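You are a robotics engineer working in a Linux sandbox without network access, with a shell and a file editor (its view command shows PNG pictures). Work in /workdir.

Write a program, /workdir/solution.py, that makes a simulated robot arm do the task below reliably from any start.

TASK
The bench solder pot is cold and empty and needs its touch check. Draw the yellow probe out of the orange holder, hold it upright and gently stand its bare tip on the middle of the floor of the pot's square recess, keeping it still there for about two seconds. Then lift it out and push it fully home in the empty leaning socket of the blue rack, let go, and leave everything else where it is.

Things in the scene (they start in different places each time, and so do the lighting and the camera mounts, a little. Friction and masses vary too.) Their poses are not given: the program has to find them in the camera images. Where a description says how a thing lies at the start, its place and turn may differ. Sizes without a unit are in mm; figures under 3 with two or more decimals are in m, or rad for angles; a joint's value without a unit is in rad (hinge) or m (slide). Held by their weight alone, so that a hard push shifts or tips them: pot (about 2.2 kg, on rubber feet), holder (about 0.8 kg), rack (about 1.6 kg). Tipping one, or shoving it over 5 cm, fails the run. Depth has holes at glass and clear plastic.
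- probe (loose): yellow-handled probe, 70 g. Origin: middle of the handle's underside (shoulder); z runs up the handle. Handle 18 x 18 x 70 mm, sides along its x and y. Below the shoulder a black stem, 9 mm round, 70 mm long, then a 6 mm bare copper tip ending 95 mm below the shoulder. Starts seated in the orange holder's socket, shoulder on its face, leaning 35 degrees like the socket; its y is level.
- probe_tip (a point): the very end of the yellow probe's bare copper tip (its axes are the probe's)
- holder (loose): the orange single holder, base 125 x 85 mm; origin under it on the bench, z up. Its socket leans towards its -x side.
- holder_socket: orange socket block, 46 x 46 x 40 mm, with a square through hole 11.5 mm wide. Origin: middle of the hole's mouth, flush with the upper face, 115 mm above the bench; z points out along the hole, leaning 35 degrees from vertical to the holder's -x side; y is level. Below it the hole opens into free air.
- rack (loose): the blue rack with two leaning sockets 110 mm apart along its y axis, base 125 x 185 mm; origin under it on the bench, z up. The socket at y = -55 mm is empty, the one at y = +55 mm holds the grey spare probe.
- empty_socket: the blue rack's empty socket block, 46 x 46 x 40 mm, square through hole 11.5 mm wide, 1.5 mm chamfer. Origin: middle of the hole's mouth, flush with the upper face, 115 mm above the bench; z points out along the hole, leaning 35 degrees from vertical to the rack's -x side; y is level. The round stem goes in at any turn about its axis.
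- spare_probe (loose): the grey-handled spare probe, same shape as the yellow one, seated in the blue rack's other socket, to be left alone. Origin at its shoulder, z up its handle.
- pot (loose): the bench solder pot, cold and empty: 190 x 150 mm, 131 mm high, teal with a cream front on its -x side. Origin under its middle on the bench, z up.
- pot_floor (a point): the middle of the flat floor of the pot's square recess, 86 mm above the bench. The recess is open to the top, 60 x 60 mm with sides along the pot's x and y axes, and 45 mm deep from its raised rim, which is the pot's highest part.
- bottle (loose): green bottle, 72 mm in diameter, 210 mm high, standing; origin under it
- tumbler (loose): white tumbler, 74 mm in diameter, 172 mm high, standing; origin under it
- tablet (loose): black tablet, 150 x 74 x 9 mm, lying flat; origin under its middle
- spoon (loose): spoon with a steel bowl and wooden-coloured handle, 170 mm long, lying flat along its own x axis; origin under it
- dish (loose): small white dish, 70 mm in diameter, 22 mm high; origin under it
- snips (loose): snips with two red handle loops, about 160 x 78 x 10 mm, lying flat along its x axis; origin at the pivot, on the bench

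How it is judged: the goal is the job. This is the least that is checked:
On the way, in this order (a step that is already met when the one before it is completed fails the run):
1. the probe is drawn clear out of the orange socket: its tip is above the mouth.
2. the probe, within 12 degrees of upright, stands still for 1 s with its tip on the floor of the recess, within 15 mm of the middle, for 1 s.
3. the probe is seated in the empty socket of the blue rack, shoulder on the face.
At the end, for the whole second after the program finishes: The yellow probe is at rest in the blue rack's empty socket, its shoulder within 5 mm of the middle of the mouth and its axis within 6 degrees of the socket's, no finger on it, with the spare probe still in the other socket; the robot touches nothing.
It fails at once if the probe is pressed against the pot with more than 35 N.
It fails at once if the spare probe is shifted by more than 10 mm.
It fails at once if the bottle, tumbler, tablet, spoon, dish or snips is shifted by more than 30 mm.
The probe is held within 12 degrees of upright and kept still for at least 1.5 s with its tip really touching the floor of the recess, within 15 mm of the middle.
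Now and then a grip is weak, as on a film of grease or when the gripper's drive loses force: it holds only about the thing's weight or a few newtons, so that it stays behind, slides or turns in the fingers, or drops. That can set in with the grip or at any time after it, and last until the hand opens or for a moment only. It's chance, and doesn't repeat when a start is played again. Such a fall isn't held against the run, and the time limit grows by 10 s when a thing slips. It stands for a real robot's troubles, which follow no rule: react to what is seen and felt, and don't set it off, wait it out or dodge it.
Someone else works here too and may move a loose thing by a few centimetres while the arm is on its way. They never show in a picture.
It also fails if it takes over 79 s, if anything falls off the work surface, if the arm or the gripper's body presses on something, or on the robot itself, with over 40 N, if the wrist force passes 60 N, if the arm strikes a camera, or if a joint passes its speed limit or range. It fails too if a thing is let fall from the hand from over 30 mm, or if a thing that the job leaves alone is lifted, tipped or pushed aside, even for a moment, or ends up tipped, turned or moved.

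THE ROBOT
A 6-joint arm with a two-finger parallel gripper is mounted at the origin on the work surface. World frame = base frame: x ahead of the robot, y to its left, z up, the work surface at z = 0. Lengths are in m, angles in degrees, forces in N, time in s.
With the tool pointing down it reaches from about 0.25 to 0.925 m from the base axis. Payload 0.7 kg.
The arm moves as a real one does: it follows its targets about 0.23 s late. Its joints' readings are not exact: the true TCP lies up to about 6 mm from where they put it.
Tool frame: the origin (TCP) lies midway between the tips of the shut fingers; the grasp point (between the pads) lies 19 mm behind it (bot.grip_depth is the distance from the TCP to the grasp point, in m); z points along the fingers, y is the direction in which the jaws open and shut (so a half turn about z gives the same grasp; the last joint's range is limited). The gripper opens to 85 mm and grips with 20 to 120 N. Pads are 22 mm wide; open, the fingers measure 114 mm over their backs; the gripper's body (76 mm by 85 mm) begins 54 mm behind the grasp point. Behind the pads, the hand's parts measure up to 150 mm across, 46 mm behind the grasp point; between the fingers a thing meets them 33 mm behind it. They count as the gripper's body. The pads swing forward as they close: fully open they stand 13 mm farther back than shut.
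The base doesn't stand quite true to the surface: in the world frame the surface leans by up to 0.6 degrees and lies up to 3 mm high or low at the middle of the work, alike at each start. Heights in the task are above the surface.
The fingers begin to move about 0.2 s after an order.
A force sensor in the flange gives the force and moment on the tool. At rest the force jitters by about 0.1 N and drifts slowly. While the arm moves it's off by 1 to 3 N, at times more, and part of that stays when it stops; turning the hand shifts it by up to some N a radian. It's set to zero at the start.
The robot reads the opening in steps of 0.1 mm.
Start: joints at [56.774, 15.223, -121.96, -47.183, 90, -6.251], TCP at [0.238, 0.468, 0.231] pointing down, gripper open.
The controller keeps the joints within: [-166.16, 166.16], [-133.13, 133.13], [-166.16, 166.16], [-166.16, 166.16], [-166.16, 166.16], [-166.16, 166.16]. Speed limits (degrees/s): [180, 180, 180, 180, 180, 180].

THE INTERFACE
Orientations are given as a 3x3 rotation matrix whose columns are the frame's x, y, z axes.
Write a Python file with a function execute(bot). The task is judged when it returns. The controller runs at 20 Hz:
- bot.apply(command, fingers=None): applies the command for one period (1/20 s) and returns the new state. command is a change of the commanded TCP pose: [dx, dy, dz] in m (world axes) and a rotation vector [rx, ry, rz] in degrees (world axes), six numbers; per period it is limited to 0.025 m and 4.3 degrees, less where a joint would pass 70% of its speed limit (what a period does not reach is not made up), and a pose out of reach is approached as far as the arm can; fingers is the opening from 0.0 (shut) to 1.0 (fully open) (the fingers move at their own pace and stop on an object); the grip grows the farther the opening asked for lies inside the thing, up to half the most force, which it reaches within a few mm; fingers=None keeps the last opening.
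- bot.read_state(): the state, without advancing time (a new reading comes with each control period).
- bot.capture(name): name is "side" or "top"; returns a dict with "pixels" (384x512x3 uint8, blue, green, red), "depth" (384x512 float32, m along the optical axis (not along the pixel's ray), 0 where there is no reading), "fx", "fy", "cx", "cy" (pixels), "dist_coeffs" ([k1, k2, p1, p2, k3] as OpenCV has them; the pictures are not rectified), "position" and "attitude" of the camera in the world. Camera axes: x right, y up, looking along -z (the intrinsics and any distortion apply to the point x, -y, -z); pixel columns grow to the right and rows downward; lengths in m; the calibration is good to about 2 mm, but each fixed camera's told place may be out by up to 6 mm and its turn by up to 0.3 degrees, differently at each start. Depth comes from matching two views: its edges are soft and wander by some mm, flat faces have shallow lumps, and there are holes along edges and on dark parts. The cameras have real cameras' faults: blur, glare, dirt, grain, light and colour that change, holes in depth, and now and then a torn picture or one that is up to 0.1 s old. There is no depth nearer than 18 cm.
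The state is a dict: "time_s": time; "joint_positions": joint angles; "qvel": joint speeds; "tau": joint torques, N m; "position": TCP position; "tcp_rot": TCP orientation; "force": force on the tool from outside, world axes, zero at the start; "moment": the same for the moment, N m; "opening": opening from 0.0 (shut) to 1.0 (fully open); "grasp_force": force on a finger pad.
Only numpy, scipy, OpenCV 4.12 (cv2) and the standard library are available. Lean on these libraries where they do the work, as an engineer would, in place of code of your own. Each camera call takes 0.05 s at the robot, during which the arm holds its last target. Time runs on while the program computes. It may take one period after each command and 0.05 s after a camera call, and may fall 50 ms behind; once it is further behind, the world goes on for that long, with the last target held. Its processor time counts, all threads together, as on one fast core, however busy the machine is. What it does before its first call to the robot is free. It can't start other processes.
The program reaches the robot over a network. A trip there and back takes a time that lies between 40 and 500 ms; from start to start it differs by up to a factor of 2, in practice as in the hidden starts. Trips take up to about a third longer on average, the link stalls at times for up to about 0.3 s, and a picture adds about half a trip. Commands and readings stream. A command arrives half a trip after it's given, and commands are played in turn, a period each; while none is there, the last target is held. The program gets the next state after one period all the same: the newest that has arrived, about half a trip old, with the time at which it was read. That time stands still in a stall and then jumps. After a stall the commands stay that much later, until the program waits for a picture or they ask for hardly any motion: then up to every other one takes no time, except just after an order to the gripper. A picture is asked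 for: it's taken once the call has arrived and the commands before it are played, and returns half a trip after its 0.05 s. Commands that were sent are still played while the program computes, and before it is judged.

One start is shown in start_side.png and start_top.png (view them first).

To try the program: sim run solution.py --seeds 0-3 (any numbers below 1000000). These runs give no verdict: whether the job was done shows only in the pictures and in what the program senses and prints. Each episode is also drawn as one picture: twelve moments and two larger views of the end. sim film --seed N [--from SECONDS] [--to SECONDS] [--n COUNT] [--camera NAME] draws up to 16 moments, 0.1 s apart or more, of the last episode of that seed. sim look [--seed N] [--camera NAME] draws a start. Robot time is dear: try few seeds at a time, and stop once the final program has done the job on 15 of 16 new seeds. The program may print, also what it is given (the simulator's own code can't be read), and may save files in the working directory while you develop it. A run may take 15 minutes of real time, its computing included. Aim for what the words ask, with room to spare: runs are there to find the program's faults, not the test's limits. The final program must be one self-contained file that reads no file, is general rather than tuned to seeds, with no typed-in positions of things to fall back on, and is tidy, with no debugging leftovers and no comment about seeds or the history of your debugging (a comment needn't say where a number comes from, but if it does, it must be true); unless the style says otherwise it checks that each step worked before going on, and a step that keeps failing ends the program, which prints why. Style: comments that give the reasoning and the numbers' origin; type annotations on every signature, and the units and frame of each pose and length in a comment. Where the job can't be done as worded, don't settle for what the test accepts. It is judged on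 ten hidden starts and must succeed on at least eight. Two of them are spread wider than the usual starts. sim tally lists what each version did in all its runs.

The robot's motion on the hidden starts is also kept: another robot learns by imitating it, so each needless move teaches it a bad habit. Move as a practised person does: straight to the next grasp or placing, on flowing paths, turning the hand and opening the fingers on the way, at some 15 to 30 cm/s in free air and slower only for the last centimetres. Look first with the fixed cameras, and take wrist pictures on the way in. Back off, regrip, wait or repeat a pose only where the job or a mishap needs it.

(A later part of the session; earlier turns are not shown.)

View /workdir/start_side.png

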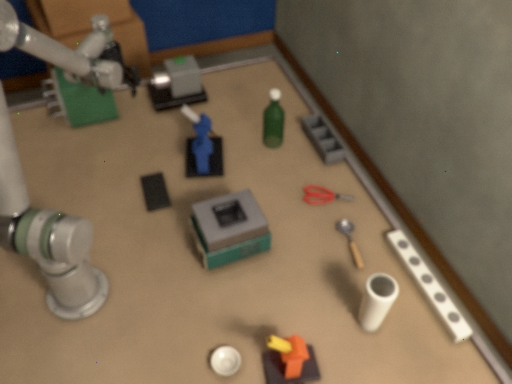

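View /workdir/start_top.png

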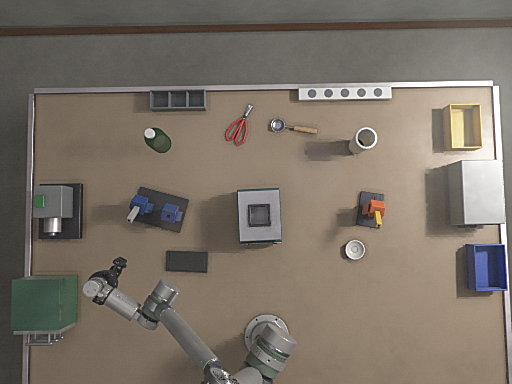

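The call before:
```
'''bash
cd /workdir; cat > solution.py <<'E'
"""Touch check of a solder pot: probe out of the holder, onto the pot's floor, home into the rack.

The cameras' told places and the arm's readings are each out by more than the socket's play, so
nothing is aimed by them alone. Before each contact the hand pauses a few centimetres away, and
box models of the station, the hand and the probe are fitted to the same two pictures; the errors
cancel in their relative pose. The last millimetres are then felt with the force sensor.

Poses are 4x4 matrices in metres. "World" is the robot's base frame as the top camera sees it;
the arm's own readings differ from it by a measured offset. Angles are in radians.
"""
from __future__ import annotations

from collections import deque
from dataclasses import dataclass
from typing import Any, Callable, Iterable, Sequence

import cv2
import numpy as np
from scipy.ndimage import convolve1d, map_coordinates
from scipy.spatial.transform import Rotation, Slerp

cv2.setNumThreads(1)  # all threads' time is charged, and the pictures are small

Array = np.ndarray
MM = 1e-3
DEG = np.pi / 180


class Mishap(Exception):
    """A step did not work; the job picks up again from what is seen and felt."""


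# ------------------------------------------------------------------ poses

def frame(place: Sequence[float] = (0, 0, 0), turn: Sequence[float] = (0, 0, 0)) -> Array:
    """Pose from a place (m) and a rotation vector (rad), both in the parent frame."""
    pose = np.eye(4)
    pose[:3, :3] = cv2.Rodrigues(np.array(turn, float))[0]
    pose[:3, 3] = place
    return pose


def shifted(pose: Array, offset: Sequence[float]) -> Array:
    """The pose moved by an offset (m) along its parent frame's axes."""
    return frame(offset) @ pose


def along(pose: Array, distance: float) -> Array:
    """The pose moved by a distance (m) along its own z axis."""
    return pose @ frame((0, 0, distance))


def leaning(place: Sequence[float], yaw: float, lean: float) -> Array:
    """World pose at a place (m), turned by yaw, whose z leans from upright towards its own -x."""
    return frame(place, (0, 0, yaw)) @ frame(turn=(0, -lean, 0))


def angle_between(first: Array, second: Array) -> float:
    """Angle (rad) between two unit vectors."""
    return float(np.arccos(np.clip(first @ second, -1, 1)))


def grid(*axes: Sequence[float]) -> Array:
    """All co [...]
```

        self.focal, self.centre = np.array([shot["fx"], -shot["fy"]]), np.array([shot["cx"], shot["cy"]])

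    def project(self, points: Array) -> Array:
        """Pixels (column, row) of world points (m)."""
        local = (points - self.place) @ self.axes
        return self.centre + self.focal * local[..., :2] / -local[..., 2:]

    def rays(self, pixels: Array) -> Array:
        """World directions through pixels (column, row), scaled to 1 m of depth."""
        flat = (pixels - self.centre) / self.focal
        return np.concatenate([flat, -np.ones_like(flat[..., :1])], -1) @ self.axes.T

    def at_height(self, pixels: Array, height: float | Array) -> Array:
        """World points (m) where the pixels' rays reach a height (m)."""
        rays = self.rays(pixels)
        return self.place + rays * (height - self.place[2]) / rays[..., 2:]

    def cloud(self) -> Array:
        """World point (m) of each pixel; without a depth reading it is the camera's own place."""
        pixels = np.dstack(np.indices(self.pixels.shape[:2])[::-1])
        return self.place + self.rays(pixels) * self.shot["depth"][..., None]

    def sample(self, image: Array, points: Array, corner: Sequence[float] = (0, 0)) -> Array:
        """An image's values at world points (m); corner is the pixel where the image begins."""
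        pixels = self.project(points) - corner
        return map_coordinates(image, [pixels[..., 1], pixels[..., 0]], order=1)

    def balanced(self) -> Array:
        """The picture over the bench's colour in front of the robot, which cancels the light's tint."""
        bench = grid(np.linspace(0.2, 0.8, 12), np.linspace(-0.4, 0.4, 16), (0,))
        image = self.pixels.astype(np.float32)
        return image / np.float32([np.median(self.sample(image[..., c], bench)) for c in range(3)])

    def probe_cues(self) -> tuple[Array, Array]:
        """Per pixel, from 0 to 1: how yellow it is, and how much like a thin dark line."""
        blue, green, red = cv2.split(cv2.GaussianBlur(self.balanced(), (0, 0), 0.7))
        yellow = (green - blue) / (green + blue + 0.2) - abs(red - green) / (red + green + 0.2)
        around = cv2.blur(green, (9, 9))
        return np.clip((yellow - 0.06) / 0.12, 0, 1), np.clip((around - green) / (around + 0.2) / 0.2, 0, 1)


def back_to_front(view: View, model: Model) -> list[int]:
    """Drawing order: of two solids, the one on the camera's side of the face that parts them comes later."""
    corners, count = model.points(), len(model.kinds)
    normals = model.shapes[:, :3, :3] / np.linalg.norm(model.shapes[:, :3, :3], axis=1, keepdims=True)
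    normals = np.concatenate([normals, -normals], 2)
    reach = corners[None] @ normals[:, None]  # [solid i, solid j, j's corner, i's face]
    own = reach[range(count), range(count)].max(1)
    gaps = reach.min(2) - own[:, None]
    outside = np.take_along_axis(view.place @ normals > own, gaps.argmax(2), 1)
    hides = np.where(gaps.max(2) >= gaps.max(2).T, outside, ~outside.T)  # j hides i
    outline = view.project(corners)
    low, high = outline.min(1), outline.max(1)
    hides &= ((low[:, None] < high[None]) & (high[:, None] > low[None])).all(2)
    np.fill_diagonal(hides, False)
    left, order = list(range(count)), []
    while left:
        order.append(left.pop(int(hides[left][:, left].sum(0).argmin())))
    return order


class Window:
    """The part of a picture around a model, and drawings in the same pixels."""

    def __init__(self, view: View, focus: Model, margin: int) -> None:
        outline = view.project(focus.points()).reshape(-1, 2)
        self.view, self.low = view, np.floor(outline.min(0)).astype(int) - margin
        self.width, self.height = (int(n) for n in np.ceil(outline.max(0)) + margin - self.low)
        rows, columns = self.low[1] + np.arange(self.height), self.low[0] + np.arange(self.width)
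        self.seen = view.pixels.take(rows, 0, mode="clip").take(columns, 1, mode="clip").astype(np.float32)
        self.in_picture = np.outer((rows >= 0) & (rows < view.pixels.shape[0]),
                                   (columns >= 0) & (columns < view.pixels.shape[1]))

    def draw(self, model: Model, order: Iterable[int], fine: int, by_face: bool) -> Array:
        """The model drawn fine times enlarged, as one number per material or, if asked, per box face."""
        def to_canvas(local: Array) -> Array:  # in OpenCV's fixed point, 4 bits
            pixels = self.view.project(model.points(local)) - self.low
            return np.rint(((pixels + 0.5) * fine - 0.5) * 16).astype(np.int32)

        corners, rings = to_canvas(CUBE), to_canvas(RINGS)
        eyes = (np.linalg.inv(model.shapes) @ np.append(self.view.place, 1)).tolist()
        canvas = np.zeros((self.height * fine, self.width * fine), np.uint8)
        for i in order:
            if by_face and model.kinds[i] == BOX:
                for axis, eye in enumerate(eyes[i][:3]):
                    if abs(eye) > 1:
                        face = corners[i, FACES[axis, int(eye > 0)]]
                        cv2.fillConvexPoly(canvas, face, FIRST_FACE + 3 * i + axis, cv2.LINE_8, 4)
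            else:
                hull = cv2.convexHull(rings[i] if model.kinds[i] == ROD else corners[i])
                cv2.fillConvexPoly(canvas, hull, int(model.materials[i]), cv2.LINE_8, 4)
        return canvas

    def paint(self, canvas: Array, colours: Array) -> Array:
        """A drawing filled in from a table of colours, at the picture's resolution."""
        table = np.zeros((256, 1, 3), np.float32)
        table[:len(colours), 0] = colours
        return cv2.resize(cv2.LUT(cv2.merge([canvas] * 3), table), (self.width, self.height), interpolation=cv2.INTER_AREA)

    def covered(self, model: Model) -> Array:
        """1 in the pixels that the model covers or nearly covers, else 0."""
        drawn = self.draw(model.ignored(), range(len(model.kinds)), 1, False)
        return cv2.dilate(drawn, np.ones((3, 3))).astype(np.float32)


def band_pass(image: Array, sigma: float, span: int, depth: float = 1.0) -> Array:
    """The image blurred by sigma, less its local mean over span (both in pixels): shading drops out."""
    image = cv2.GaussianBlur(image, (0, 0), sigma, borderType=cv2.BORDER_REPLICATE)
    return image - depth * cv2.blur(image, (span, span), borderType=cv2.BORDER_REPLICATE)


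def match(view: View, model: Model, offsets: Array, hidden: Model | None, focus: Model | None = None) -> Array:
    """Correlation (-1 to 1) of the picture with the model in its rough colours, moved by each offset (m, world)."""
    focus = focus or model
    middle = focus.points().mean((0, 1))
    moves = view.project(middle + offsets) - view.project(middle)
    reach = int(abs(moves).max()) + 2
    small, large = Window(view, focus, 5), Window(view, focus, 5 + reach)
    drawing = small.paint(small.draw(model, back_to_front(view, model), 2, False), PALETTE)
    # Logarithms make it independent of the exposure; tanh keeps glare and clutter from outweighing the rest.
    wanted = np.tanh(4 * band_pass(np.log(drawing + 30), np.hypot(1.0, BLUR[view.name]), 11))
    seen = np.tanh(4 * band_pass(np.log(large.seen + 30), 1.0, 11))
    seen *= (large.in_picture if hidden is None else large.in_picture * (1 - large.covered(hidden)))[..., None]
    scores = cv2.matchTemplate(seen, wanted, cv2.TM_CCORR) / (wanted ** 2).sum()
    return map_coordinates(scores, (moves + reach).T[::-1], order=1)


class Comparison(Window):
    """A window compared with drawings of a model.

    The faces' colours are solved for by least squares, so the light does not matter. Both sides
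    are band-passed, and pixels that fit badly (shadows, glare, clutter) are weighted down.
    """

    def __init__(self, view: View, model: Model, focus: Model, softness: float) -> None:
        """softness is extra blur (pixels): much of it widens the capture range, little sharpens the result."""
        super().__init__(view, focus, 6)
        self.order = back_to_front(view, model)
        self.span, self.blur = 2 * round(3 + 1.5 * softness) + 1, float(np.hypot(softness, BLUR[view.name]))
        self.target = self.filtered(self.seen, softness)
        self.weights = np.ones(len(self.target), np.float32)
        self.cells = np.arange(self.height * FINE)[:, None] // FINE * self.width + np.arange(self.width * FINE) // FINE

    def filtered(self, image: Array, sigma: float) -> Array:
        """Band-passed, a row per pixel; a tenth of the mean stays in and anchors the colours."""
        return band_pass(image, sigma, self.span, 0.9).reshape(self.width * self.height, -1)

    def solve_colours(self, target: Array, fallback: Array | float) -> Array:
        """Weighted least squares, pulled weakly to a fallback so that slivers of faces stay determined."""
        weighted = self.basis * self.weights[:, None]
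        pull = 0.05 * np.eye(self.basis.shape[1], dtype=np.float32)
        return np.linalg.solve(weighted.T @ self.basis + pull, weighted.T @ target + 0.05 * fallback)

    def compare(self, model: Model) -> None:
        """Solve for the colours with the model where it is, and update the residuals and weights."""
        canvas = self.draw(model, self.order, FINE, True)
        used = np.flatnonzero(cv2.calcHist([canvas], [0], None, [256], [0, 256]))
        slot = np.zeros(256, int)
        slot[used] = range(len(used))
        cover = np.bincount((self.cells * len(used) + slot[canvas]).ravel(), minlength=len(self.target) * len(used))
        cover = cover.astype(np.float32).reshape(-1, len(used)) / FINE ** 2
        unusable = (cover[:, used == IGNORED].any(1).reshape(self.height, self.width) | ~self.in_picture)
        usable = 1 - cv2.dilate(unusable.astype(np.float32), np.ones((5, 5))).ravel()
        self.basis = self.filtered(cover.reshape(self.height, self.width, -1), self.blur)
        means = cover.T @ self.seen.reshape(-1, 3) / cover.sum(0)[:, None]
        for _ in range(2):
            colours = self.solve_colours(self.target, means)
            self.residual = self.target - self.basis @ colours
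            errors = (self.residual ** 2).sum(1)
            self.noise = max(4 * float(np.median(errors)), 12.0)
            self.weights = usable / (1 + errors / self.noise)
        self.colours = np.tile(colours[0], (256, 1))
        self.colours[used] = colours

    def differentiate(self, pairs: list[tuple[Model, Model]]) -> None:
        """Change of the drawing per step of each unknown, less what new colours could explain."""
        def painted(model: Model) -> Array:
            return self.paint(self.draw(model, self.order, FINE, True), self.colours)

        slopes = np.hstack([self.filtered(painted(up) - painted(down), self.blur) / 2 for up, down in pairs])
        slopes -= self.basis @ self.solve_colours(slopes, 0.0)
        self.slopes = slopes.reshape(len(slopes), -1, 3).transpose(0, 2, 1).reshape(-1, len(pairs))

    def normal_equations(self) -> tuple[Array, Array]:
        # Blur makes neighbouring pixels share their errors: about 4 pi blur^2 of them count as one.
        weighted = self.slopes * np.repeat(self.weights, 3)[:, None] / (self.noise * 4 * np.pi * self.blur ** 2)
        return weighted.T @ self.slopes, weighted.T @ self.residual.ravel()


def refine(views: list[View], build: Callable[[Array, View], Model], focus: Model, start: Array, steps: Array,
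           expected: Array, spread: Array) -> Array:
    """Gauss-Newton fit of build's unknowns to the pictures, under a Gaussian prior (expected, spread).

    The drawings are too coarse for a library solver's tiny differences: steps are about half a pixel.
    """
    unknowns, stiffness = np.array(start, float), (steps / spread) ** 2
    for softness in (1.4, 0.7):
        windows = [Comparison(view, build(unknowns, view), focus, softness) for view in views]
        for round_ in range(3):
            curvature, slope = np.diag(stiffness), stiffness * (expected - unknowns) / steps
            for window in windows:
                window.compare(build(unknowns, window.view))
                if round_ == 0:
                    window.differentiate([(build(unknowns + step, window.view), build(unknowns - step, window.view))
                                          for step in np.diag(steps)])
                own_curvature, own_slope = window.normal_equations()
                curvature, slope = curvature + own_curvature, slope + own_slope
            unknowns += np.clip(1.2 * np.linalg.solve(curvature, slope), -3, 3) * steps
    return unknowns


# ------------------------------------------------------------------ finding things

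Shots = dict[str, dict[str, Any]]
MIN_MATCH = 0.25


class Station:
    """The holder, the pot or the rack. Its spot is x, y (m) and yaw in the world."""

    def __init__(self, name: str, model: Model, rough: Array, shots: Shots, side_error: Array | None) -> None:
        """Find it near a rough place (m, world); side_error (m) is a neighbour's, if one is known."""
        self.name, self.model = name, model
        self.spot = np.array([rough[0], rough[1], 0.0])
        top, side = View("top", shots["top"]), View("side", shots["side"])
        self.spot, score = self.search([top], np.arange(-60, 61, 10) * DEG, 45 * MM, None)
        if score < MIN_MATCH:
            raise Mishap(f"the {name} was not found")
        # Locally, the two cameras' errors differ by a level shift of up to some 20 mm.
        if side_error is None:
            offsets = grid(*[np.arange(-28, 29, 2) * MM] * 2, (0,))
            self.side_error = offsets[match(side, self.placed(), offsets, None).argmax()]
        else:
            self.side_error = side_error
        self.fit(shots, None, 5 * MM)

    def pose(self) -> Array:
        return leaning((*self.spot[:2], 0), self.spot[2], 0)

    def placed(self) -> Model:
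        return self.model.at(self.pose())

    def views(self, shots: Shots) -> list[View]:
        """The top and side views, corrected to agree with each other at this station."""
        return [View("top", shots["top"]), View("side", shots["side"], self.side_error)]

    def search(self, views: list[View], turns: Array, reach: float, hidden: Model | None) -> tuple[Array, float]:
        """The best spot among turns and shifts (up to reach, m) of the present one, and its mean correlation."""
        offsets = grid(*[np.arange(-reach, reach + MM, 2.5 * MM)] * 2, (0,))
        scores = np.array([np.mean([match(view, self.model.at(self.pose() @ frame(turn=(0, 0, turn))), offsets, hidden)
                                    for view in views], 0) for turn in turns])
        turn, offset = np.unravel_index(scores.argmax(), scores.shape)
        return self.spot + (*offsets[offset, :2], turns[turn]), float(scores.max())

    def fit(self, shots: Shots, hidden: Model | None, error_spread: float) -> None:
        """Refine the spot and the side camera's error, which may change by about error_spread (m)."""
        def build(unknowns: Array, view: View) -> Model:
            place = unknowns[:2] + (unknowns[3:] if view.name == "side" else 0)
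            model = self.model.at(leaning((*place, 0), unknowns[2], 0))
            return model if hidden is None else model + hidden.ignored()

        start = np.r_[self.spot, 0, 0]
        found = refine(self.views(shots), build, self.placed(), start, np.array([1.5 * MM, 1.5 * MM, DEG, 1.5 * MM, 1.5 * MM]),
                       start, np.array([0.02, 0.02, 10 * DEG, error_spread, error_spread]))
        self.spot, self.side_error = found[:3], self.side_error + (*found[3:], 0)

    def track(self, shots: Shots, hidden: Model) -> None:
        """Find it again, as someone may have moved it by a few centimetres; hidden is what may cover it."""
        spot, score = self.search(self.views(shots), np.array([0.0]), 70 * MM, hidden)
        if np.hypot(*(spot - self.spot)[:2]) > 4 * MM or score < 2 * MIN_MATCH:
            spot, score = self.search(self.views(shots), np.arange(-16, 17, 8) * DEG, 70 * MM, hidden)
        if score < MIN_MATCH:
            raise Mishap(f"the {self.name} cannot be seen")
        if np.hypot(*(spot - self.spot)[:2]) > 4 * MM or abs(spot[2] - self.spot[2]) > DEG:
            self.spot = spot
            self.fit(shots, hidden, 0.3 * MM)


def in_work_area(points: Array) -> Array:
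    """Whether world points (m) lie in front of the robot, in its reach and inside the bench's row of fixtures."""
    return (points[..., 0] > 0.15) & (np.hypot(points[..., 0], points[..., 1]) < 0.92) & (abs(points[..., 1]) < 0.65)


def survey(shots: Shots) -> tuple[Station, Station, Station]:
    """Find the holder, pot and rack: among the raised things, the most orange, the broadest and the most blue."""
    top = View("top", shots["top"])
    cloud = top.cloud()
    raised = in_work_area(cloud) & (cloud[..., 2] > 0.06) & (cloud[..., 2] < 0.16)
    blue, green, red = cv2.split(top.balanced())
    total = blue + green + red + 0.3

    def strongest(cue: Array, sigma: float) -> Array:  # sigma (pixels) suits the thing's size
        peak = cv2.minMaxLoc(cv2.GaussianBlur((raised * cue).astype(np.float32), (0, 0), sigma))[3]
        return top.at_height(np.array(peak), 0.11)

    orangeness, blueness = np.clip((red - green) / total - 0.04, 0, 0.1), np.clip((blue - red) / total - 0.08, 0, 0.15)
    pot = Station("pot", POT, strongest(1 - 10 * np.maximum(orangeness, blueness), 14), shots, None)
    return (Station("holder", HOLDER, strongest(orangeness, 5), shots, pot.side_error), pot,
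            Station("rack", RACK, strongest(blueness, 20), shots, pot.side_error))


def probe_evidence(views: list[View], shoulders: Array, axes: Array, hand: Model) -> tuple[Array, Array]:
    """For guesses of the probe's shoulder (m, world) and z axis: a score, and the share of the handle seen yellow."""
    def line(start: float, end: float) -> Array:
        return shoulders[:, None] + axes[:, None] * np.linspace(start, end, 10)[:, None] * MM

    scores, shares = 0, []
    for view in views:
        yellow, dark = view.probe_cues()
        window = Window(view, hand, 3)
        covered = window.covered(hand)
        handle, stem = line(3, 67), line(-68, -5)
        seen = view.sample(yellow, handle)
        # Yellow that is missing only counts against a guess where the hand cannot be hiding it.
        scores = scores + (seen - 0.6 * (1 - seen) * (1 - view.sample(covered, handle, window.low))).mean(1)
        scores = scores + (0.7 * view.sample(dark, stem) * (1 - view.sample(covered, stem, window.low))
                           - view.sample(yellow, stem)).mean(1)
        shares.append(seen.mean(1))
    return scores, np.max(shares, 0)


def find_loose_probe(views: list[View], hand: Model, scenery: Model) -> Array | None:
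    """World pose (m) of a probe that has been dropped, with its y level; None if no yellow is in sight."""
    top = views[0]
    pixels = np.dstack(np.indices(top.pixels.shape[:2])[::-1])
    yellow = top.probe_cues()[0] * in_work_area(top.at_height(pixels, 0))
    _, strength, _, peak = cv2.minMaxLoc(cv2.GaussianBlur(yellow, (0, 0), 3))
    if strength < 0.4:
        return None
    blob = (yellow > 0.5) & (np.linalg.norm(pixels - peak, axis=2) < 24)
    heights = top.cloud()[blob & (top.shot["depth"] > 0), 2]
    rough_height = float(np.median(heights)) if len(heights) else 0.1
    guesses = grid(np.arange(9, 200, 6) * MM, np.arange(0, 360, 8) * DEG, np.array([20, 35, 50, 65, 78, 90, 100]) * DEG)
    height, yaw, lean = guesses.T
    middles = top.at_height(pixels[blob].mean(0), height[:, None])
    axes = np.c_[-np.sin(lean) * np.cos(yaw), -np.sin(lean) * np.sin(yaw), np.cos(lean)]
    scores, _ = probe_evidence(views, middles - 35 * MM * axes, axes, hand)
    # Depth is too soft for so thin a thing, but it tells the bench from the pot's top. Lying flat is likeliest.
    scores -= 3 * abs(height - rough_height) + 0.1 * abs(lean - np.pi / 2) + (height - 0.13 * axes[:, 2] < 0)
    best = int(scores.argmax())

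    def pose_of(unknowns: Array) -> Array:
        return along(leaning(unknowns[:3], *unknowns[3:]), -35 * MM)

    start = np.r_[middles[best], yaw[best], lean[best]]
    found = refine(views, lambda unknowns, _: PROBE.at(pose_of(unknowns)) + scenery + hand.ignored(), PROBE.at(pose_of(start)),
                   start, np.r_[[1.5 * MM] * 3, 1.5 * DEG, 1.5 * DEG], start, np.r_[[5 * MM] * 3, 8 * DEG, 5 * DEG])
    return pose_of(found)


# ------------------------------------------------------------------ moving

PERIOD = 0.05  # s
CRUISE, NEAR = 0.27, 0.15  # m/s in free air and close to things
TURN_RATE, JOINT_RATE = 55 * DEG, 85 * DEG  # rad/s, well under what the controller passes on (86 and 126 deg/s)
BLEND = np.hanning(11)[1:-1]  # about half a second of smoothing: rounds corners, eases starts and stops
BUMP = 9.0  # N of sudden force that stops a free move; the sensor's own error in motion is 1 to 3 N
STIFFNESS, YIELDING = 4000.0, 10000.0  # N/m of commanded and of measured travel into a contact, from a logged touch
Leg = tuple[Array, float]  # a TCP pose (m, base frame) and the speed (m/s) on the way to it


class Arm:
    """Streams poses to the robot. All poses here are of the TCP, in the base frame as the arm reads it, in m."""

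    def __init__(self, bot: Any) -> None:
        self.bot, self.state = bot, bot.read_state()
        self.target = self.measured()
        self.holding = False

    def measured(self) -> Array:
        pose = frame(self.state["position"])
        pose[:3, :3] = self.state["tcp_rot"]
        return pose

    def step(self, pose: Array, fingers: float | None = None) -> None:
        """One control period towards a pose."""
        turn = Rotation.from_matrix(pose[:3, :3] @ self.target[:3, :3].T).as_rotvec(degrees=True)
        self.state = self.bot.apply(np.r_[pose[:3, 3] - self.target[:3, 3], turn], fingers)
        self.target = pose.copy()
        if self.holding and self.state["opening"] < 0.12:  # the 18 mm handle reads 0.2
            self.holding = False
            raise Mishap("the probe has left the fingers")

    def wait(self, done: Callable[[], bool], longest: float, fingers: float | None = None) -> bool:
        """Hold still until done, for longest seconds at most; says whether it is done."""
        for _ in range(round(longest / PERIOD)):
            self.step(self.target, fingers)
            if done():
                return True
        return False

    def halt(self) -> None:
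        """Take the target back to where the arm is, which drops the force that its lag would still build up."""
        self.step(shifted(self.target, np.clip(self.state["position"] - self.target[:3, 3], -0.014, 0.014)))

    def follow(self, legs: list[Leg], fingers: float | None = None, pivot: Array | None = None) -> None:
        """One flowing move through the legs. pivot (m, tool frame) is the point that travels in straight lines."""
        pivot = np.zeros(3) if pivot is None else pivot
        poses = np.array([self.target] + [pose for pose, _ in legs])
        places, turns = poses[:, :3, 3] + poses[:, :3, :3] @ pivot, Rotation.from_matrix(poses[:, :3, :3])
        joints = np.array([joints_for(pose) for pose in poses])
        durations = np.fmax.reduce([np.linalg.norm(np.diff(places, axis=0), axis=1) / [speed for _, speed in legs],
                                    np.linalg.norm(np.diff(poses[:, :3, 3], axis=0), axis=1) / (1.15 * CRUISE),
                                    (turns[1:] * turns[:-1].inv()).magnitude() / TURN_RATE,
                                    abs(np.diff(joints, axis=0)).max(1) / JOINT_RATE, np.full(len(legs), 1e-3)])
        knots, pad = np.r_[0, np.cumsum(durations)], len(BLEND) // 2
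        times = np.clip(np.arange(1 - pad, np.ceil(knots[-1] / PERIOD) + pad + 1) * PERIOD, 0, knots[-1])
        quaternions = Slerp(knots, turns)(times).as_quat()
        quaternions[1:] *= np.cumprod(np.sign((quaternions[1:] * quaternions[:-1]).sum(1)))[:, None]
        track = np.c_[np.transpose([np.interp(times, knots, axis) for axis in places.T]), quaternions]
        track = convolve1d(track, BLEND / BLEND.sum(), axis=0, mode="nearest")
        path = np.tile(np.eye(4), (len(track), 1, 1))
        path[:, :3, :3] = Rotation.from_quat(track[:, 3:]).as_matrix()
        path[:, :3, 3] = track[:, :3] - path[:, :3, :3] @ pivot
        if np.isnan([joints_for(pose) for pose in path[pad:]]).any():
            raise Mishap("the path leaves the joints' range")
        usual = np.array(self.state["force"])
        for pose in path:
            self.step(pose, fingers)
            if np.linalg.norm(self.state["force"] - usual) > BUMP:
                for _ in range(3):
                    self.halt()
                raise Mishap("bumped into something")
            usual += 0.08 * (self.state["force"] - usual)  # follows the sensor's drift as the hand turns

    def pictures(self) -> Shots:
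        """Both cameras' pictures, taken once the arm has all but stopped."""
        def still() -> bool:  # in contact the arm stops short of its target
            gap = np.linalg.norm(self.state["position"] - self.target[:3, 3])
            return gap < 1.6 * MM or (gap < 5 * MM and abs(self.state["qvel"]).max() < 0.2)

        if not self.wait(still, 1.5):
            self.target = self.measured()  # the controller did not pass a command on in full
        shots = {name: self.bot.capture(name) for name in ("top", "side")}
        self.state = self.bot.read_state()
        return shots

    def feel_in(self, goal: Array, axis: Array, speeds: Array, firm: Array, overrun: float) -> tuple[float, float]:
        """Go down an axis (unit vector, pointing back out) to a pose until something resists.

        speeds and firm are tables of (distance left in m, m/s) and (distance left in m, N of resistance that
        counts). Sideways forces are yielded to, so chamfers guide the probe. Returns the distance left at the
        contact (m), and the sensor's reading along the axis in free air (N).
        """
        left = float((self.target[:3, 3] - goal[:3, 3]) @ axis)
        aside = self.target[:3, 3] - goal[:3, 3] - left * axis
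        turn = Rotation.from_matrix(self.target[:3, :3] @ goal[:3, :3].T).as_rotvec()
        free = deque([np.array(self.state["force"])], 8)
        give, speed, resisted, read_at = np.zeros(3), 0.0, 0, None
        for tick in range(1, round(12 / PERIOD)):
            reached = float((self.state["position"] - goal[:3, 3]) @ axis)
            if reached > firm[-1, 0]:
                free.append(np.array(self.state["force"]))
            zero = np.median(free, 0)
            force = self.state["force"] - zero
            push = float(force @ axis)
            sideways = force - push * axis
            if reached < firm[-1, 0]:  # 0.7 mm/s per N over 1.2 N: slow enough for the arm's lag
                give += 0.7 * MM * PERIOD * sideways * max(0, 1 - 1.2 / (np.linalg.norm(sideways) + 1e-9))
            fresh, read_at = self.state["time_s"] != read_at, self.state["time_s"]
            limit, wanted = np.interp(reached, *firm.T), np.interp(left, *speeds.T)
            if push > limit:
                # Lean on it lightly instead of pushing on: a chamfer lets go within a second.
                left, speed = min(max(left, reached + push / YIELDING - (limit + 2) / STIFFNESS), left + 0.01), 0.0
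                resisted += fresh
                if resisted >= (3 if reached < 6 * MM else 20):
                    return reached + push / YIELDING, float(zero @ axis)
            elif fresh or wanted > 0.03:  # no creeping blind while the link stalls
                speed = min(wanted, speed + 0.4 * PERIOD)
                left -= speed * PERIOD
            if reached < -overrun:
                raise Mishap("nothing was felt where the contact should be")
            rest = 0.5 + 0.5 * np.cos(np.pi * min(tick / 9, 1))  # the line is joined within half a second
            pose = frame(goal[:3, 3] + left * axis + rest * aside + give, rest * turn)
            pose[:3, :3] = pose[:3, :3] @ goal[:3, :3]
            self.step(pose)
        raise Mishap("the approach made no headway")


# ------------------------------------------------------------------ the job

OPEN = 0.55  # 47 mm: 14 mm to either side of the handle
GRIP_HEIGHT = 45 * MM  # up the handle: its end stays 8 mm short of the palm
HOVER = 65 * MM  # back from the grasp along the probe: the fingertips are 20 mm clear of the handle's end
STANDOFF = 30 * MM  # of the tip above the pot's rim or the socket's mouth, for a look
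CARRY_HEIGHT = 205 * MM  # of the tip: 30 mm over the spare probe's handle and the tumbler
DWELL = 2.0  # s on the pot's floor
ATTEMPTS = 7
# (distance left in m, value) tables for Arm.feel_in. The tip meets the socket's mouth at 95 mm, the stem at 70 mm.
TOUCH_SPEEDS = np.array([(3 * MM, 0.006), (28 * MM, 0.12)])
TOUCH_FORCES = np.array([(6 * MM, 1.1), (9 * MM, 4.0)])
SEAT_SPEEDS = np.array([(2 * MM, 0.008), (20 * MM, 0.08), (48 * MM, 0.08), (62 * MM, 0.03), (82 * MM, 0.03),
                        (88 * MM, 0.012), (98 * MM, 0.012), (112 * MM, 0.08)])
SEAT_FORCES = np.array([(6 * MM, 5.0), (10 * MM, 8.0), (78 * MM, 8.0), (84 * MM, 3.0), (102 * MM, 3.0)])


class Job:
    """The touch check, step by step. Probe poses are of its shoulder, in the world, in m."""

    def __init__(self, bot: Any) -> None:
        self.arm, self.grip_depth = Arm(bot), bot.grip_depth
        self.stations: tuple[Station, ...] = ()
        self.offset = np.zeros(3)  # m: the TCP in the world less the arm's reading of it
        self.offset_spread = 8 * MM  # 6 mm of the arm's and up to some 10 mm of the top camera's
        self.grip = np.eye(4)  # the probe in the tool frame, m
        self.exit = (np.array([0.0, 0.0, 1.0]), 0.0)  # direction (world) and distance (m) that lead out into free air
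        self.exit_from = np.zeros(3)  # m, base frame: the TCP where that distance was counted from
        self.tried = self.touched = False

    # ---- frames

    def tool(self) -> Array:
        """The TCP's present pose in the world (m)."""
        return shifted(self.arm.measured(), self.offset)

    def command_for(self, probe: Array, grip: Array | None = None) -> Array:
        """The TCP pose (m, base frame) that puts the probe at a world pose."""
        return shifted(probe @ np.linalg.inv(self.grip if grip is None else grip), -self.offset)

    def grip_for(self, slant: float, height: float = GRIP_HEIGHT, flipped: bool = False) -> Array:
        """The probe in the tool frame (m), gripped at a height (m) up the handle with the hand slanted towards its +x."""
        tool = frame((0, 0, height), (0, slant, 0)) @ frame(turn=(np.pi, 0, 0)) @ frame(turn=(0, 0, np.pi * flipped))
        return np.linalg.inv(along(tool, self.grip_depth))

    def regripped(self, change: Sequence[float]) -> Array:
        """The grip after the probe has slid (x, y, z in m, tool frame) and turned (rad) about the jaws' axis."""
        middle = frame((0, 0, -self.grip_depth))
        return shifted(middle @ frame(turn=(0, change[3], 0)) @ np.linalg.inv(middle) @ self.grip, change[:3])

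    def robot_model(self) -> Model:
        """The hand and the wrist where they are now, in the world."""
        wrist = shifted(wrist_for(np.radians(self.arm.state["joint_positions"])), self.offset)
        return hand_model(self.arm.state["opening"]).at(self.tool()) + WRIST.at(wrist)

    # ---- looking

    def look(self, station: Station) -> list[View]:
        """Measure the station, the hand and any held probe in one pair of pictures; a poor pair is taken again."""
        for last in (False, True):
            shots = self.arm.pictures()
            try:
                robot = self.robot_model()
                station.track(shots, robot + PROBE.at(self.tool() @ self.grip) if self.arm.holding else robot)
                views = station.views(shots)
                self.measure_hand(views, station.placed())
                return views
            except Mishap:
                if last:
                    raise

    def measure_hand(self, views: list[View], scenery: Model) -> None:
        """Update the arm's offset and, with the probe in the hand, the grip."""
        robot, tool = self.robot_model(), self.tool()
        focus = FINGERS_EXTENT.at(tool)
        offsets = grid(*[np.linspace(-2.5, 2.5, 21) * self.offset_spread] * 3)
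        scores = np.mean([match(view, robot, offsets, None, focus) for view in views], 0)
        best = int((scores - 0.01 * (offsets ** 2).sum(1) / self.offset_spread ** 2).argmax())
        if scores[best] < MIN_MATCH:
            raise Mishap("the hand cannot be seen")
        start, steps, spread = offsets[best], [1.5 * MM] * 3, [self.offset_spread] * 3
        expected = np.zeros(3)
        if self.arm.holding:
            slip = self.search_slip(views, shifted(tool, start), robot.at(frame(start)))
            start, expected = np.r_[start, slip], np.r_[expected, slip]
            steps += [1.5 * MM] * 3 + [DEG]
            spread += [3 * MM, 1 * MM, 3 * MM, 3 * DEG]  # the pads fix y, up to the hand model's error
            focus = focus + PROBE.at(tool @ self.regripped(slip))

        def build(unknowns: Array, _: View) -> Model:
            moving = robot + PROBE.at(tool @ self.regripped(unknowns[3:])) if self.arm.holding else robot
            return moving.at(frame(unknowns[:3])) + scenery

        found = refine(views, build, focus.at(frame(start[:3])), start, np.array(steps), expected, np.array(spread))
        self.offset, self.offset_spread = self.offset + found[:3], 3.5 * MM  # it changes that much between stations
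        if self.arm.holding:
            self.grip = self.regripped(found[3:])

    def search_slip(self, views: list[View], tool: Array, robot: Model) -> Array:
        """How the probe has moved between the pads, coarsely, as regripped takes it; zero unless it clearly has."""
        turns = np.arange(-90, 91, 3) * DEG
        slides = grid(np.arange(-12, 13, 3) * MM, np.arange(-39, 22, 3) * MM)  # across and along the probe
        grips = np.array([self.regripped((0, 0, 0, turn)) for turn in turns])
        moves = (slides[None, :, :1] * np.cross((0, 1, 0), grips[:, :3, 2])[:, None]
                 + slides[None, :, 1:] * grips[:, None, :3, 2])
        shoulders = (grips[:, None, :3, 3] + moves).reshape(-1, 3) @ tool[:3, :3].T + tool[:3, 3]
        axes = np.repeat(grips[:, :3, 2], len(slides), 0) @ tool[:3, :3].T
        scores, shares = probe_evidence(views, shoulders, axes, robot)
        changes = np.c_[moves.reshape(-1, 3), np.repeat(turns, len(slides))]
        size = np.hypot(np.linalg.norm(changes[:, :3], axis=1) / (4 * MM), changes[:, 3] / (4 * DEG))
        best = int((scores - 0.1 * np.minimum(size, 1) - 0.005 * size).argmax())
        if shares[best] < 0.1:
            raise Mishap("the probe cannot be seen in the hand")
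        return changes[best]

    def shows_probe(self, views: list[View], pose: Array) -> bool:
        """Whether the yellow handle is seen where a probe at this pose would have it."""
        _, shares = probe_evidence(views, pose[None, :3, 3], pose[None, :3, 2], self.robot_model())
        return bool(shares[0] > 0.6)

    # ---- travelling

    def note_exit(self, direction: Array, distance: float, start: Array) -> None:
        """Remember that free air is a distance (m) in a direction from a TCP pose (base frame)."""
        self.exit, self.exit_from = (direction.copy(), distance), start[:3, 3].copy()

    def way_out(self) -> list[Leg]:
        """What is left of the straight move out of the socket or recess, or away from the handle."""
        direction, distance = self.exit
        left = distance - (self.arm.target[:3, 3] - self.exit_from) @ direction
        return [(shifted(self.arm.target, min(left, distance + 0.02) * direction), NEAR)] if distance and left > MM else []

    def travel(self, way_in: list[Leg], fingers: float | None = None) -> None:
        """Out, over everything on the bench and in again, turning the hand on the way."""
        legs = self.way_out()
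        # What hangs lowest is kept high enough: the probe's tip, or the fingertips.
        pivot = along(self.grip, -PROBE_LENGTH)[:3, 3] if self.arm.holding else np.zeros(3)
        first, last = legs[0][0] if legs else self.arm.target, way_in[0][0]
        start, end = (pose[:3, 3] + pose[:3, :3] @ pivot for pose in (first, last))
        joints = np.radians(self.arm.state["joint_positions"]) if np.isnan(joints_for(first)[0]) else joints_for(first)
        distance = np.hypot(*(end - start)[:2])
        if distance > 0.07 or abs(joints_for(last) - joints).max() > 20 * DEG:
            for share in (0.15, 0.38, 0.62, 0.85):
                # Turning as the joints would keeps the last one from winding past its end.
                pose = np.eye(4)
                pose[:3, :3] = attitude_for(joints + share * (joints_for(last) - joints))
                place = start + share * (end - start)
                place[2] = max(place[2], CARRY_HEIGHT + (0 if self.arm.holding else 0.02))
                legs.append((shifted(pose, place - pose[:3, :3] @ pivot), CRUISE))
        self.arm.follow(legs + way_in, fingers, pivot)
        self.exit = (self.exit[0], 0.0)

    def usable(self, tools: Iterable[Array], fold: float = 160 * DEG) -> bool:
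        """Whether the arm reaches all the TCP poses (base frame) with its elbow folded by less than fold."""
        return all(joints_for(tool)[2] > -fold for tool in tools)

    def best_spin(self, seat: Array, rises: Sequence[float], obstacle: Model | None = None) -> Array:
        """The probe pose spun about its axis as little as the arm allows, at the seat and at rises (m) above it."""
        for spin in sorted(range(-150, 181, 30), key=abs):
            pose = seat @ frame(turn=(0, 0, spin * DEG))
            if not self.usable((self.command_for(along(pose, rise)) for rise in rises), 156 * DEG):
                continue
            if obstacle is None or not hand_model(OPEN).at(pose @ np.linalg.inv(self.grip)).touches(obstacle):
                return pose
        raise Mishap("the arm cannot get there with this grip")

    # ---- taking the probe

    def take_from_socket(self, station: Station, mouth: Array) -> None:
        """Grasp the probe seated at a mouth (in the station's frame)."""
        # In line with the leaning handle the arm would fold up against its base, so the hand is held
        # steeper, but no more than needed: a steep hand hides the probe from the top camera.
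        seats = [station.pose() @ mouth @ SEATED, self.rack.pose() @ EMPTY_MOUTH]
        for slant in np.arange(10, 56, 5) * DEG:
            grip = self.grip_for(slant)
            if self.usable((self.command_for(along(seat, rise), grip) for seat in seats for rise in (0, 0.08, 0.16)), 151 * DEG):
                break
        self.travel([(self.command_for(along(seats[0], HOVER + 0.035), grip), CRUISE),
                     (self.command_for(along(seats[0], HOVER), grip), NEAR)], OPEN)
        views = self.look(station)
        probe = station.pose() @ mouth @ SEATED
        if not self.shows_probe(views, probe):
            raise Mishap(f"the probe is not in the {station.name}")
        self.grasp(probe, grip, probe[:3, 2])
        self.note_exit(probe[:3, 2], PROBE_LENGTH + 0.03, self.arm.target)

    def take_loose(self, probe: Array) -> None:
        """Grasp a dropped probe, with the hand slanted towards its handle's end so that it can be stood up again."""
        station = min(self.stations, key=lambda one: np.linalg.norm(one.spot[:2] - probe[:2, 3]))
        scenery = join(one.placed() for one in self.stations)
        lean = angle_between(probe[:3, 2], np.array([0, 0, 1]))
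        support = max([0.0] + [0.123] * (probe[2, 3] > 0.11 and lean > 70 * DEG))  # the bench, or the pot's lid
        for tilt, flipped in grid(np.array([35, 20, 5, -10]) * DEG, (0, 1)):
            grip = self.grip_for(max(lean - tilt, 10 * DEG), 40 * MM, bool(flipped))
            tool = probe @ np.linalg.inv(grip)
            # The pads' corners must stay 2 mm above what the probe lies on.
            lowest = tool[2, 3] - 11 * MM * abs(tool[2, 0])
            tool = along(tool, -max(0.0, support + 2 * MM - lowest) / abs(tool[2, 2]))
            stops = [along(tool, -back) for back in (0.09, 0.05, 0.025, 0)]
            if (self.usable((shifted(stop, -self.offset) for stop in stops), 155 * DEG)
                    and not any(hand_model(OPEN).at(stop).touches(scenery) for stop in stops)):
                break
        else:
            raise Mishap("the dropped probe lies where the hand cannot get at it")
        self.travel([(shifted(stops[0], -self.offset), CRUISE), (shifted(stops[1], -self.offset), NEAR)], OPEN)
        self.measure_hand(station.views(self.arm.pictures()), scenery + PROBE.at(probe))
        self.grasp(probe, np.linalg.inv(tool) @ probe, -tool[:3, 2])
        self.note_exit(np.array([0.0, 0.0, 1.0]), max(0.1, 0.17 - along(probe, -PROBE_LENGTH)[2, 3]), self.arm.target)

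    def grasp(self, probe: Array, grip: Array, back: Array) -> None:
        """Come in against a direction (world) from the look, and shut the fingers on the handle."""
        arm, goal = self.arm, self.command_for(probe, grip)
        gap = (arm.target[:3, 3] - goal[:3, 3]) @ back
        self.note_exit(back, HOVER, goal)
        arm.follow([(shifted(goal, max(gap - 0.015, 0.045) * back), NEAR), (shifted(goal, 0.012 * back), 0.12), (goal, 0.06)])
        if not arm.wait(lambda: arm.state["grasp_force"] > 40, 1.2, 0.0) and arm.state["opening"] > 0.17:
            arm.wait(lambda: arm.state["opening"] > 0.3, 1.0, 0.35)  # the drive is weak: open and shut anew
            arm.wait(lambda: arm.state["grasp_force"] > 40, 1.2, 0.0)
        if not 0.17 < arm.state["opening"] < 0.26:
            self.let_go()
            raise Mishap("the fingers did not close on the handle")
        self.grip, arm.holding = grip, True

    def let_go(self) -> None:
        self.arm.holding = False
        self.arm.wait(lambda: self.arm.state["opening"] > 0.4, 1.5, OPEN)

    def fetch(self) -> bool:
        """Get the probe into the hand from wherever it is; False if it is home already, with the check done."""
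        if not self.tried:
            self.tried = True
            self.take_from_socket(self.holder, HOLDER_MOUTH)
            return True
        if self.way_out():
            self.arm.follow(self.way_out(), OPEN)
        for again in (False, True):
            if again:
                self.stand_aside()
            shots = self.arm.pictures()
            for station, mouth in ((self.holder, HOLDER_MOUTH), (self.rack, EMPTY_MOUTH)):
                try:
                    station.track(shots, self.robot_model())
                except Mishap:
                    continue
                if self.shows_probe(station.views(shots), station.pose() @ mouth @ SEATED):
                    if station is self.rack and self.touched:
                        return False
                    self.take_from_socket(station, mouth)
                    return True
            if again:
                probe = find_loose_probe(self.pot.views(shots), self.robot_model(), join(one.placed() for one in self.stations))
                if probe is not None:
                    self.take_loose(probe)
                    return True
        raise Mishap("the probe is nowhere to be seen")

    def stand_aside(self) -> None:
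        """Draw the hand back towards the base, out of the cameras' way."""
        place = self.arm.target[:3, 3]
        heading = np.arctan2(place[1], place[0]) + 35 * DEG
        pose = frame((0.40 * np.cos(heading), 0.40 * np.sin(heading), 0.30), (0, 0, heading)) @ frame(turn=(np.pi, 0, 0))
        self.travel([(pose, CRUISE)], OPEN)

    # ---- the touch

    def line_up(self, station: Station, seat_of: Callable[[], Array], rise: float, tolerance: float) -> Array:
        """Bring the probe to a rise (m) above its seat and measure it there, until its axis is within tolerance."""
        for attempt in range(3):
            seat = seat_of()
            way_in = [(self.command_for(along(seat, rise)), NEAR)]
            self.travel(way_in if attempt else [(self.command_for(along(seat, rise + 0.025)), CRUISE)] + way_in)
            self.look(station)
            seat = seat_of()
            error = np.linalg.inv(seat) @ self.tool() @ self.grip
            turn = Rotation.from_matrix(error[:3, :3]).magnitude()
            # Small errors are taken out on the way in; large ones need a move of their own and a new look.
            if turn < tolerance and np.hypot(*along(error, -PROBE_LENGTH)[:2, 3]) < 0.012 and error[2, 3] > rise - 0.015:
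                return seat
        raise Mishap("the probe keeps shifting in the fingers")

    def touch_floor(self) -> None:
        """Stand the tip on the middle of the pot's floor for DWELL seconds."""
        arm, up = self.arm, np.array([0.0, 0.0, 1.0])
        yaw = (self.holder.spot[2] + self.rack.spot[2]) / 2  # any will do; this one is on the way
        rise = 45 * MM + STANDOFF

        def seat_of() -> Array:
            return self.best_spin(leaning((*self.pot.spot[:2], FLOOR_HEIGHT + PROBE_LENGTH), yaw, 0), (0, rise + 0.045))

        goal = self.command_for(self.line_up(self.pot, seat_of, rise, 8 * DEG))
        self.note_exit(up, rise, goal)
        left, zero = arm.feel_in(goal, up, TOUCH_SPEEDS, TOUCH_FORCES, 15 * MM)
        if left > 10 * MM:
            raise Mishap("the tip met something above the pot's floor")
        self.dwell(zero)
        self.touched = True

    def dwell(self, zero: float) -> None:
        """Keep still with a light load on the tip; zero (N) is the sensor's vertical reading in free air."""
        arm = self.arm

        def load_over(seconds: float) -> float:
            readings = []
            for _ in range(round(seconds / PERIOD)):
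                arm.step(arm.target)
                readings.append(arm.state["force"][2] - zero)
            return float(np.mean(readings[-4:]))

        for attempt in range(5):
            load = load_over(0.3)
            # A weak grip cannot press much harder than the probe weighs (0.7 N), so later less will do.
            if (1.5 if attempt < 2 else 0.6) < load < 8:
                until = arm.state["time_s"] + DWELL - 0.2
                self.look(self.pot)  # costs nothing here, and shows whether the probe has slipped
                while arm.state["time_s"] < until and load > 0.5:
                    load = load_over(0.2)
                if load > 0.5:
                    break
            arm.step(shifted(arm.target, (0, 0, (load - 3.5) / STIFFNESS)))
        else:
            raise Mishap("the tip does not stay on the pot's floor")
        probe = self.tool() @ self.grip
        if probe[2, 2] < np.cos(8 * DEG) or np.hypot(*(along(probe, -PROBE_LENGTH)[:2, 3] - self.pot.spot[:2])) > 10 * MM:
            raise Mishap("the probe did not stand upright in the middle")

    # ---- putting it away

    def stow(self) -> None:
        """Push the probe home in the rack's empty socket, let go and see that it is there."""
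        arm, rise = self.arm, PROBE_LENGTH + STANDOFF

        def seat_of() -> Array:
            return self.best_spin(self.rack.pose() @ EMPTY_MOUTH, (0, 0.08, rise + 0.025), self.rack.placed())

        seat = self.line_up(self.rack, seat_of, rise, 4 * DEG)
        goal, axis = self.command_for(seat), seat[:3, 2]
        self.note_exit(axis, rise, goal)
        left, _ = arm.feel_in(goal, axis, SEAT_SPEEDS, SEAT_FORCES, 16 * MM)
        if left > 6 * MM:
            raise Mishap(f"the probe stuck {left / MM:.0f} mm short of home")
        self.let_go()
        self.note_exit(axis, HOVER, arm.target)
        arm.follow(self.way_out())
        if not self.shows_probe(self.rack.views(arm.pictures()), self.rack.pose() @ EMPTY_MOUTH @ SEATED):
            raise Mishap("the probe is not seen in the rack")

    def run(self) -> None:
        for _ in range(ATTEMPTS):
            try:
                if not self.stations:
                    self.holder, self.pot, self.rack = self.stations = survey(self.arm.pictures())
                if self.arm.holding or self.fetch():
                    if not self.touched:
                        self.touch_floor()
                    self.stow()
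                print("Done: the pot's floor was touched and the probe is home in the rack.")
                return
            except Mishap as mishap:
                print(f"At {self.arm.state['time_s']:.1f} s: {mishap}.")
        print(f"Giving up after {ATTEMPTS} mishaps; the last one is named above.")


def execute(bot: Any) -> None:
    Job(bot).run()
E
cat > dbg.py <<'E'

# ---- development hooks
import pickle,time,os
LOG={'steps':[],'shots':[],'fits':[]}
def _wrap(cls,name,after):
    f=getattr(cls,name)
    def g(self,*a,**k):
        t=time.process_time();r=f(self,*a,**k);after(self,a,r,time.process_time()-t);return r
    setattr(cls,name,g)
np.set_printoptions(precision=1,suppress=True,linewidth=200)
CUR=[None]
def _t(): return '%.1f'%CUR[0].arm.state['time_s'] if CUR[0] else ''
_wrap(Arm,'step',lambda s,a,r,t:LOG['steps'].append((s.target,s.state)))
_wrap(Arm,'pictures',lambda s,a,r,t:LOG['shots'].append((r,s.state,CUR[0].offset.copy(),CUR[0].grip.copy(),s.holding)))
_wrap(Arm,'feel_in',lambda s,a,r,t:print(_t(),'feel left %.1f'%(r[0]*1e3),'lateral',((s.state['position']-a[0][:3,3])-a[1]*((s.state['position']-a[0][:3,3])@a[1]))*1e3))
_wrap(Station,'fit',lambda s,a,r,t:print(_t(),'fit',s.name,s.spot*[1e3,1e3,57.3],s.side_error[:2]*1e3,'%.2f'%t))
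_sc=[]
_wrap(Station,'search',lambda s,a,r,t:_sc.append(round(r[1],2)))
def _mh(s,a,r,t):
    g=s.grip;sl=np.degrees(np.arctan2(g[0,2],-g[2,2]));gp=np.linalg.inv(g)@[0,0,-s.grip_depth,1]
    print(_t(),'hand',s.offset*1e3,('grip %.1f'%sl,gp[:3]*1e3) if s.arm.holding else '','scores',_sc,'%.2f'%t);_sc.clear()
    LOG['fits'].append((len(LOG['shots'])-1,a[0][1].place,(s.robot_model()+PROBE.at(s.tool()@g) if s.arm.holding else s.robot_model())+a[1],s.tool()))
_wrap(Job,'measure_hand',_mh)
_wrap(Job,'search_slip',lambda s,a,r,t:print('   slip',r*[1e3,1e3,1e3,57.3]) if r.any() and abs(r).max()>1e-6 else None)
def execute(bot):
    j=Job(bot);CUR[0]=j
    try: j.run()
    finally:
        LOG['fits']=[(i,p,(m.shapes,m.kinds,m.materials),T) for i,p,m,T in LOG['fits']]
        n='%03d_%03d'%tuple(abs(LOG['shots'][0][0]['top']['position'][:2]*1e4)%1000)
        q=np.array([s['joint_positions'] for c,s in LOG['steps']]);gf=[(s['time_s'],round(s['grasp_force'])) for c,s in LOG['steps'] if .17<s['opening']<.207 and s['grasp_force']<45]
        print('log',n,'min q3 %.0f'%q[:,2].min(),'weak',gf[:1],len(gf))
        pickle.dump(LOG,open(f'/workdir/data/r{n}.pkl','wb'))
E
cat > off.py <<'E'
exec(open('solution.py').read()+open('dbg.py').read())
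for i in range(10):
    d=pickle.load(open(f'data/g{i}.pkl','rb'));t=time.process_time()
    survey({n:d[n][0] for n in('top','side')});print(i,_sc,time.process_time()-t);_sc.clear()
X,shots,log=pickle.load(open('data/f514.pkl','rb'))
for c,s in log[::100]:
    T=frame(s['position']);T[:3,:3]=s['tcp_rot'];q=np.radians(s['joint_positions']);print(abs(joints_for(T)-q).max(),abs(attitude_for(q)-s['tcp_rot']).max())
E
OMP_NUM_THREADS=1 python3 off.py
```

```text
 fit pot [671.9 -25.6 -17.5] [-11.6  -4.4] 0.05
 fit holder [404.3 272.4   8.8] [-9.7 -5.6] 0.03
 fit rack [ 518.8 -185.4  -19.9] [-8.5 -0.9] 0.06
0 [0.76, 0.51, 0.77] 0.27139476
 fit pot [502.4   9.    2.8] [2.3 1.9] 0.05
 fit holder [436.1 297.8 -13. ] [ 0.5 -2.7] 0.03
 fit rack [ 560.2 -343.2    0.7] [0.7 5.8] 0.08
1 [1.07, 0.76, 0.75] 0.290341383
 fit pot [602.8 -14.3  -0.2] [2.  1.3] 0.05
 fit holder [549.  404.6 -17.4] [-1.8 -0.1] 0.04
 fit rack [ 595.8 -271.3   10.1] [2.3 1.5] 0.08
2 [0.93, 0.8, 0.73] 0.296656527
 fit pot [470.   17.4 -13.8] [-1.2  4.9] 0.05
 fit holder [587.6 368.9 -18.1] [-3.3  3.5] 0.04
 fit rack [ 632.8 -246.   -13.9] [-1.3  7.5] 0.07
3 [0.86, 0.68, 0.77] 0.2902925730000001
 fit pot [451.2 125.2  15.4] [  5.3 -17.4] 0.06
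 fit holder [427.3 335.7  -2.8] [  4.1 -20.4] 0.03
 fit rack [ 573.  -278.1    1.5] [  4.  -15.6] 0.07
4 [0.74, 0.63, 0.43] 0.2840365789999999
 fit pot [ 614.8 -114.   -14.4] [3.  4.4] 0.05
 fit holder [514.3 181.6  -4.3] [-0.8  2.3] 0.03
 fit rack [ 514.8 -390.7    9.4] [3.9 2.2] 0.08
5 [0.75, 0.81, 0.7] 0.2955147770000002
 fit pot [522.4 -60.1  -9.1] [-4.3  7.4] 0.05
 fit holder [549.3 173.7  12.8] [-5.2  5. ] 0.03
 fit rack [ 404.1 -275.5   -8.7] [-4.2  6.9] 0.07
6 [0.98, 0.74, 0.75] 0.27563541199999975
 fit pot [496.5  69.7  -4. ] [ 5.8 10. ] 0.04
 fit holder [ 612.2 -162.9   -7.6] [4.1 8.2] 0.03
 fit rack [523.8 345.1  13.8] [6.3 7.7] 0.06
7 [1.02, 0.78, 0.59] 0.25753315799999976
 fit pot [533.2 -59.5   9.8] [-1.7 -3.9] 0.06
 fit holder [ 547.8 -240.5   -5.2] [-1.9 -3.9] 0.04
 fit rack [502.9 176.5  -9.5] [-3.3 -6. ] 0.06
8 [1.13, 0.72, 0.77] 0.2986490289999999
 fit pot [626.  -13.1   9.5] [-13.4   4.6] 0.06
 fit holder [ 446.5 -184.8   16.7] [-11.4   3.9] 0.04
 fit rack [544.3 208.3 -17.4] [-15.    2.6] 0.06
9 [1.04, 0.71, 0.76] 0.29124882399999974
0.00011985287778798481 1.3666845433135677e-13
0.00011261691523500872 1.4395385924959037e-13
0.00011321033442857065 1.4248324742283103e-13
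0.00016754636334492812 1.3145040611561853e-13
0.0001223558451959872 1.5307199952019346e-13
0.0001285641348249822 1.5304424394457783e-13
0.00011364888372000781 1.4863110742169283e-13
0.00011039567145582074 1.4857559627046157e-13
9.014268912399537e-05 1.5151768728571824e-13
```

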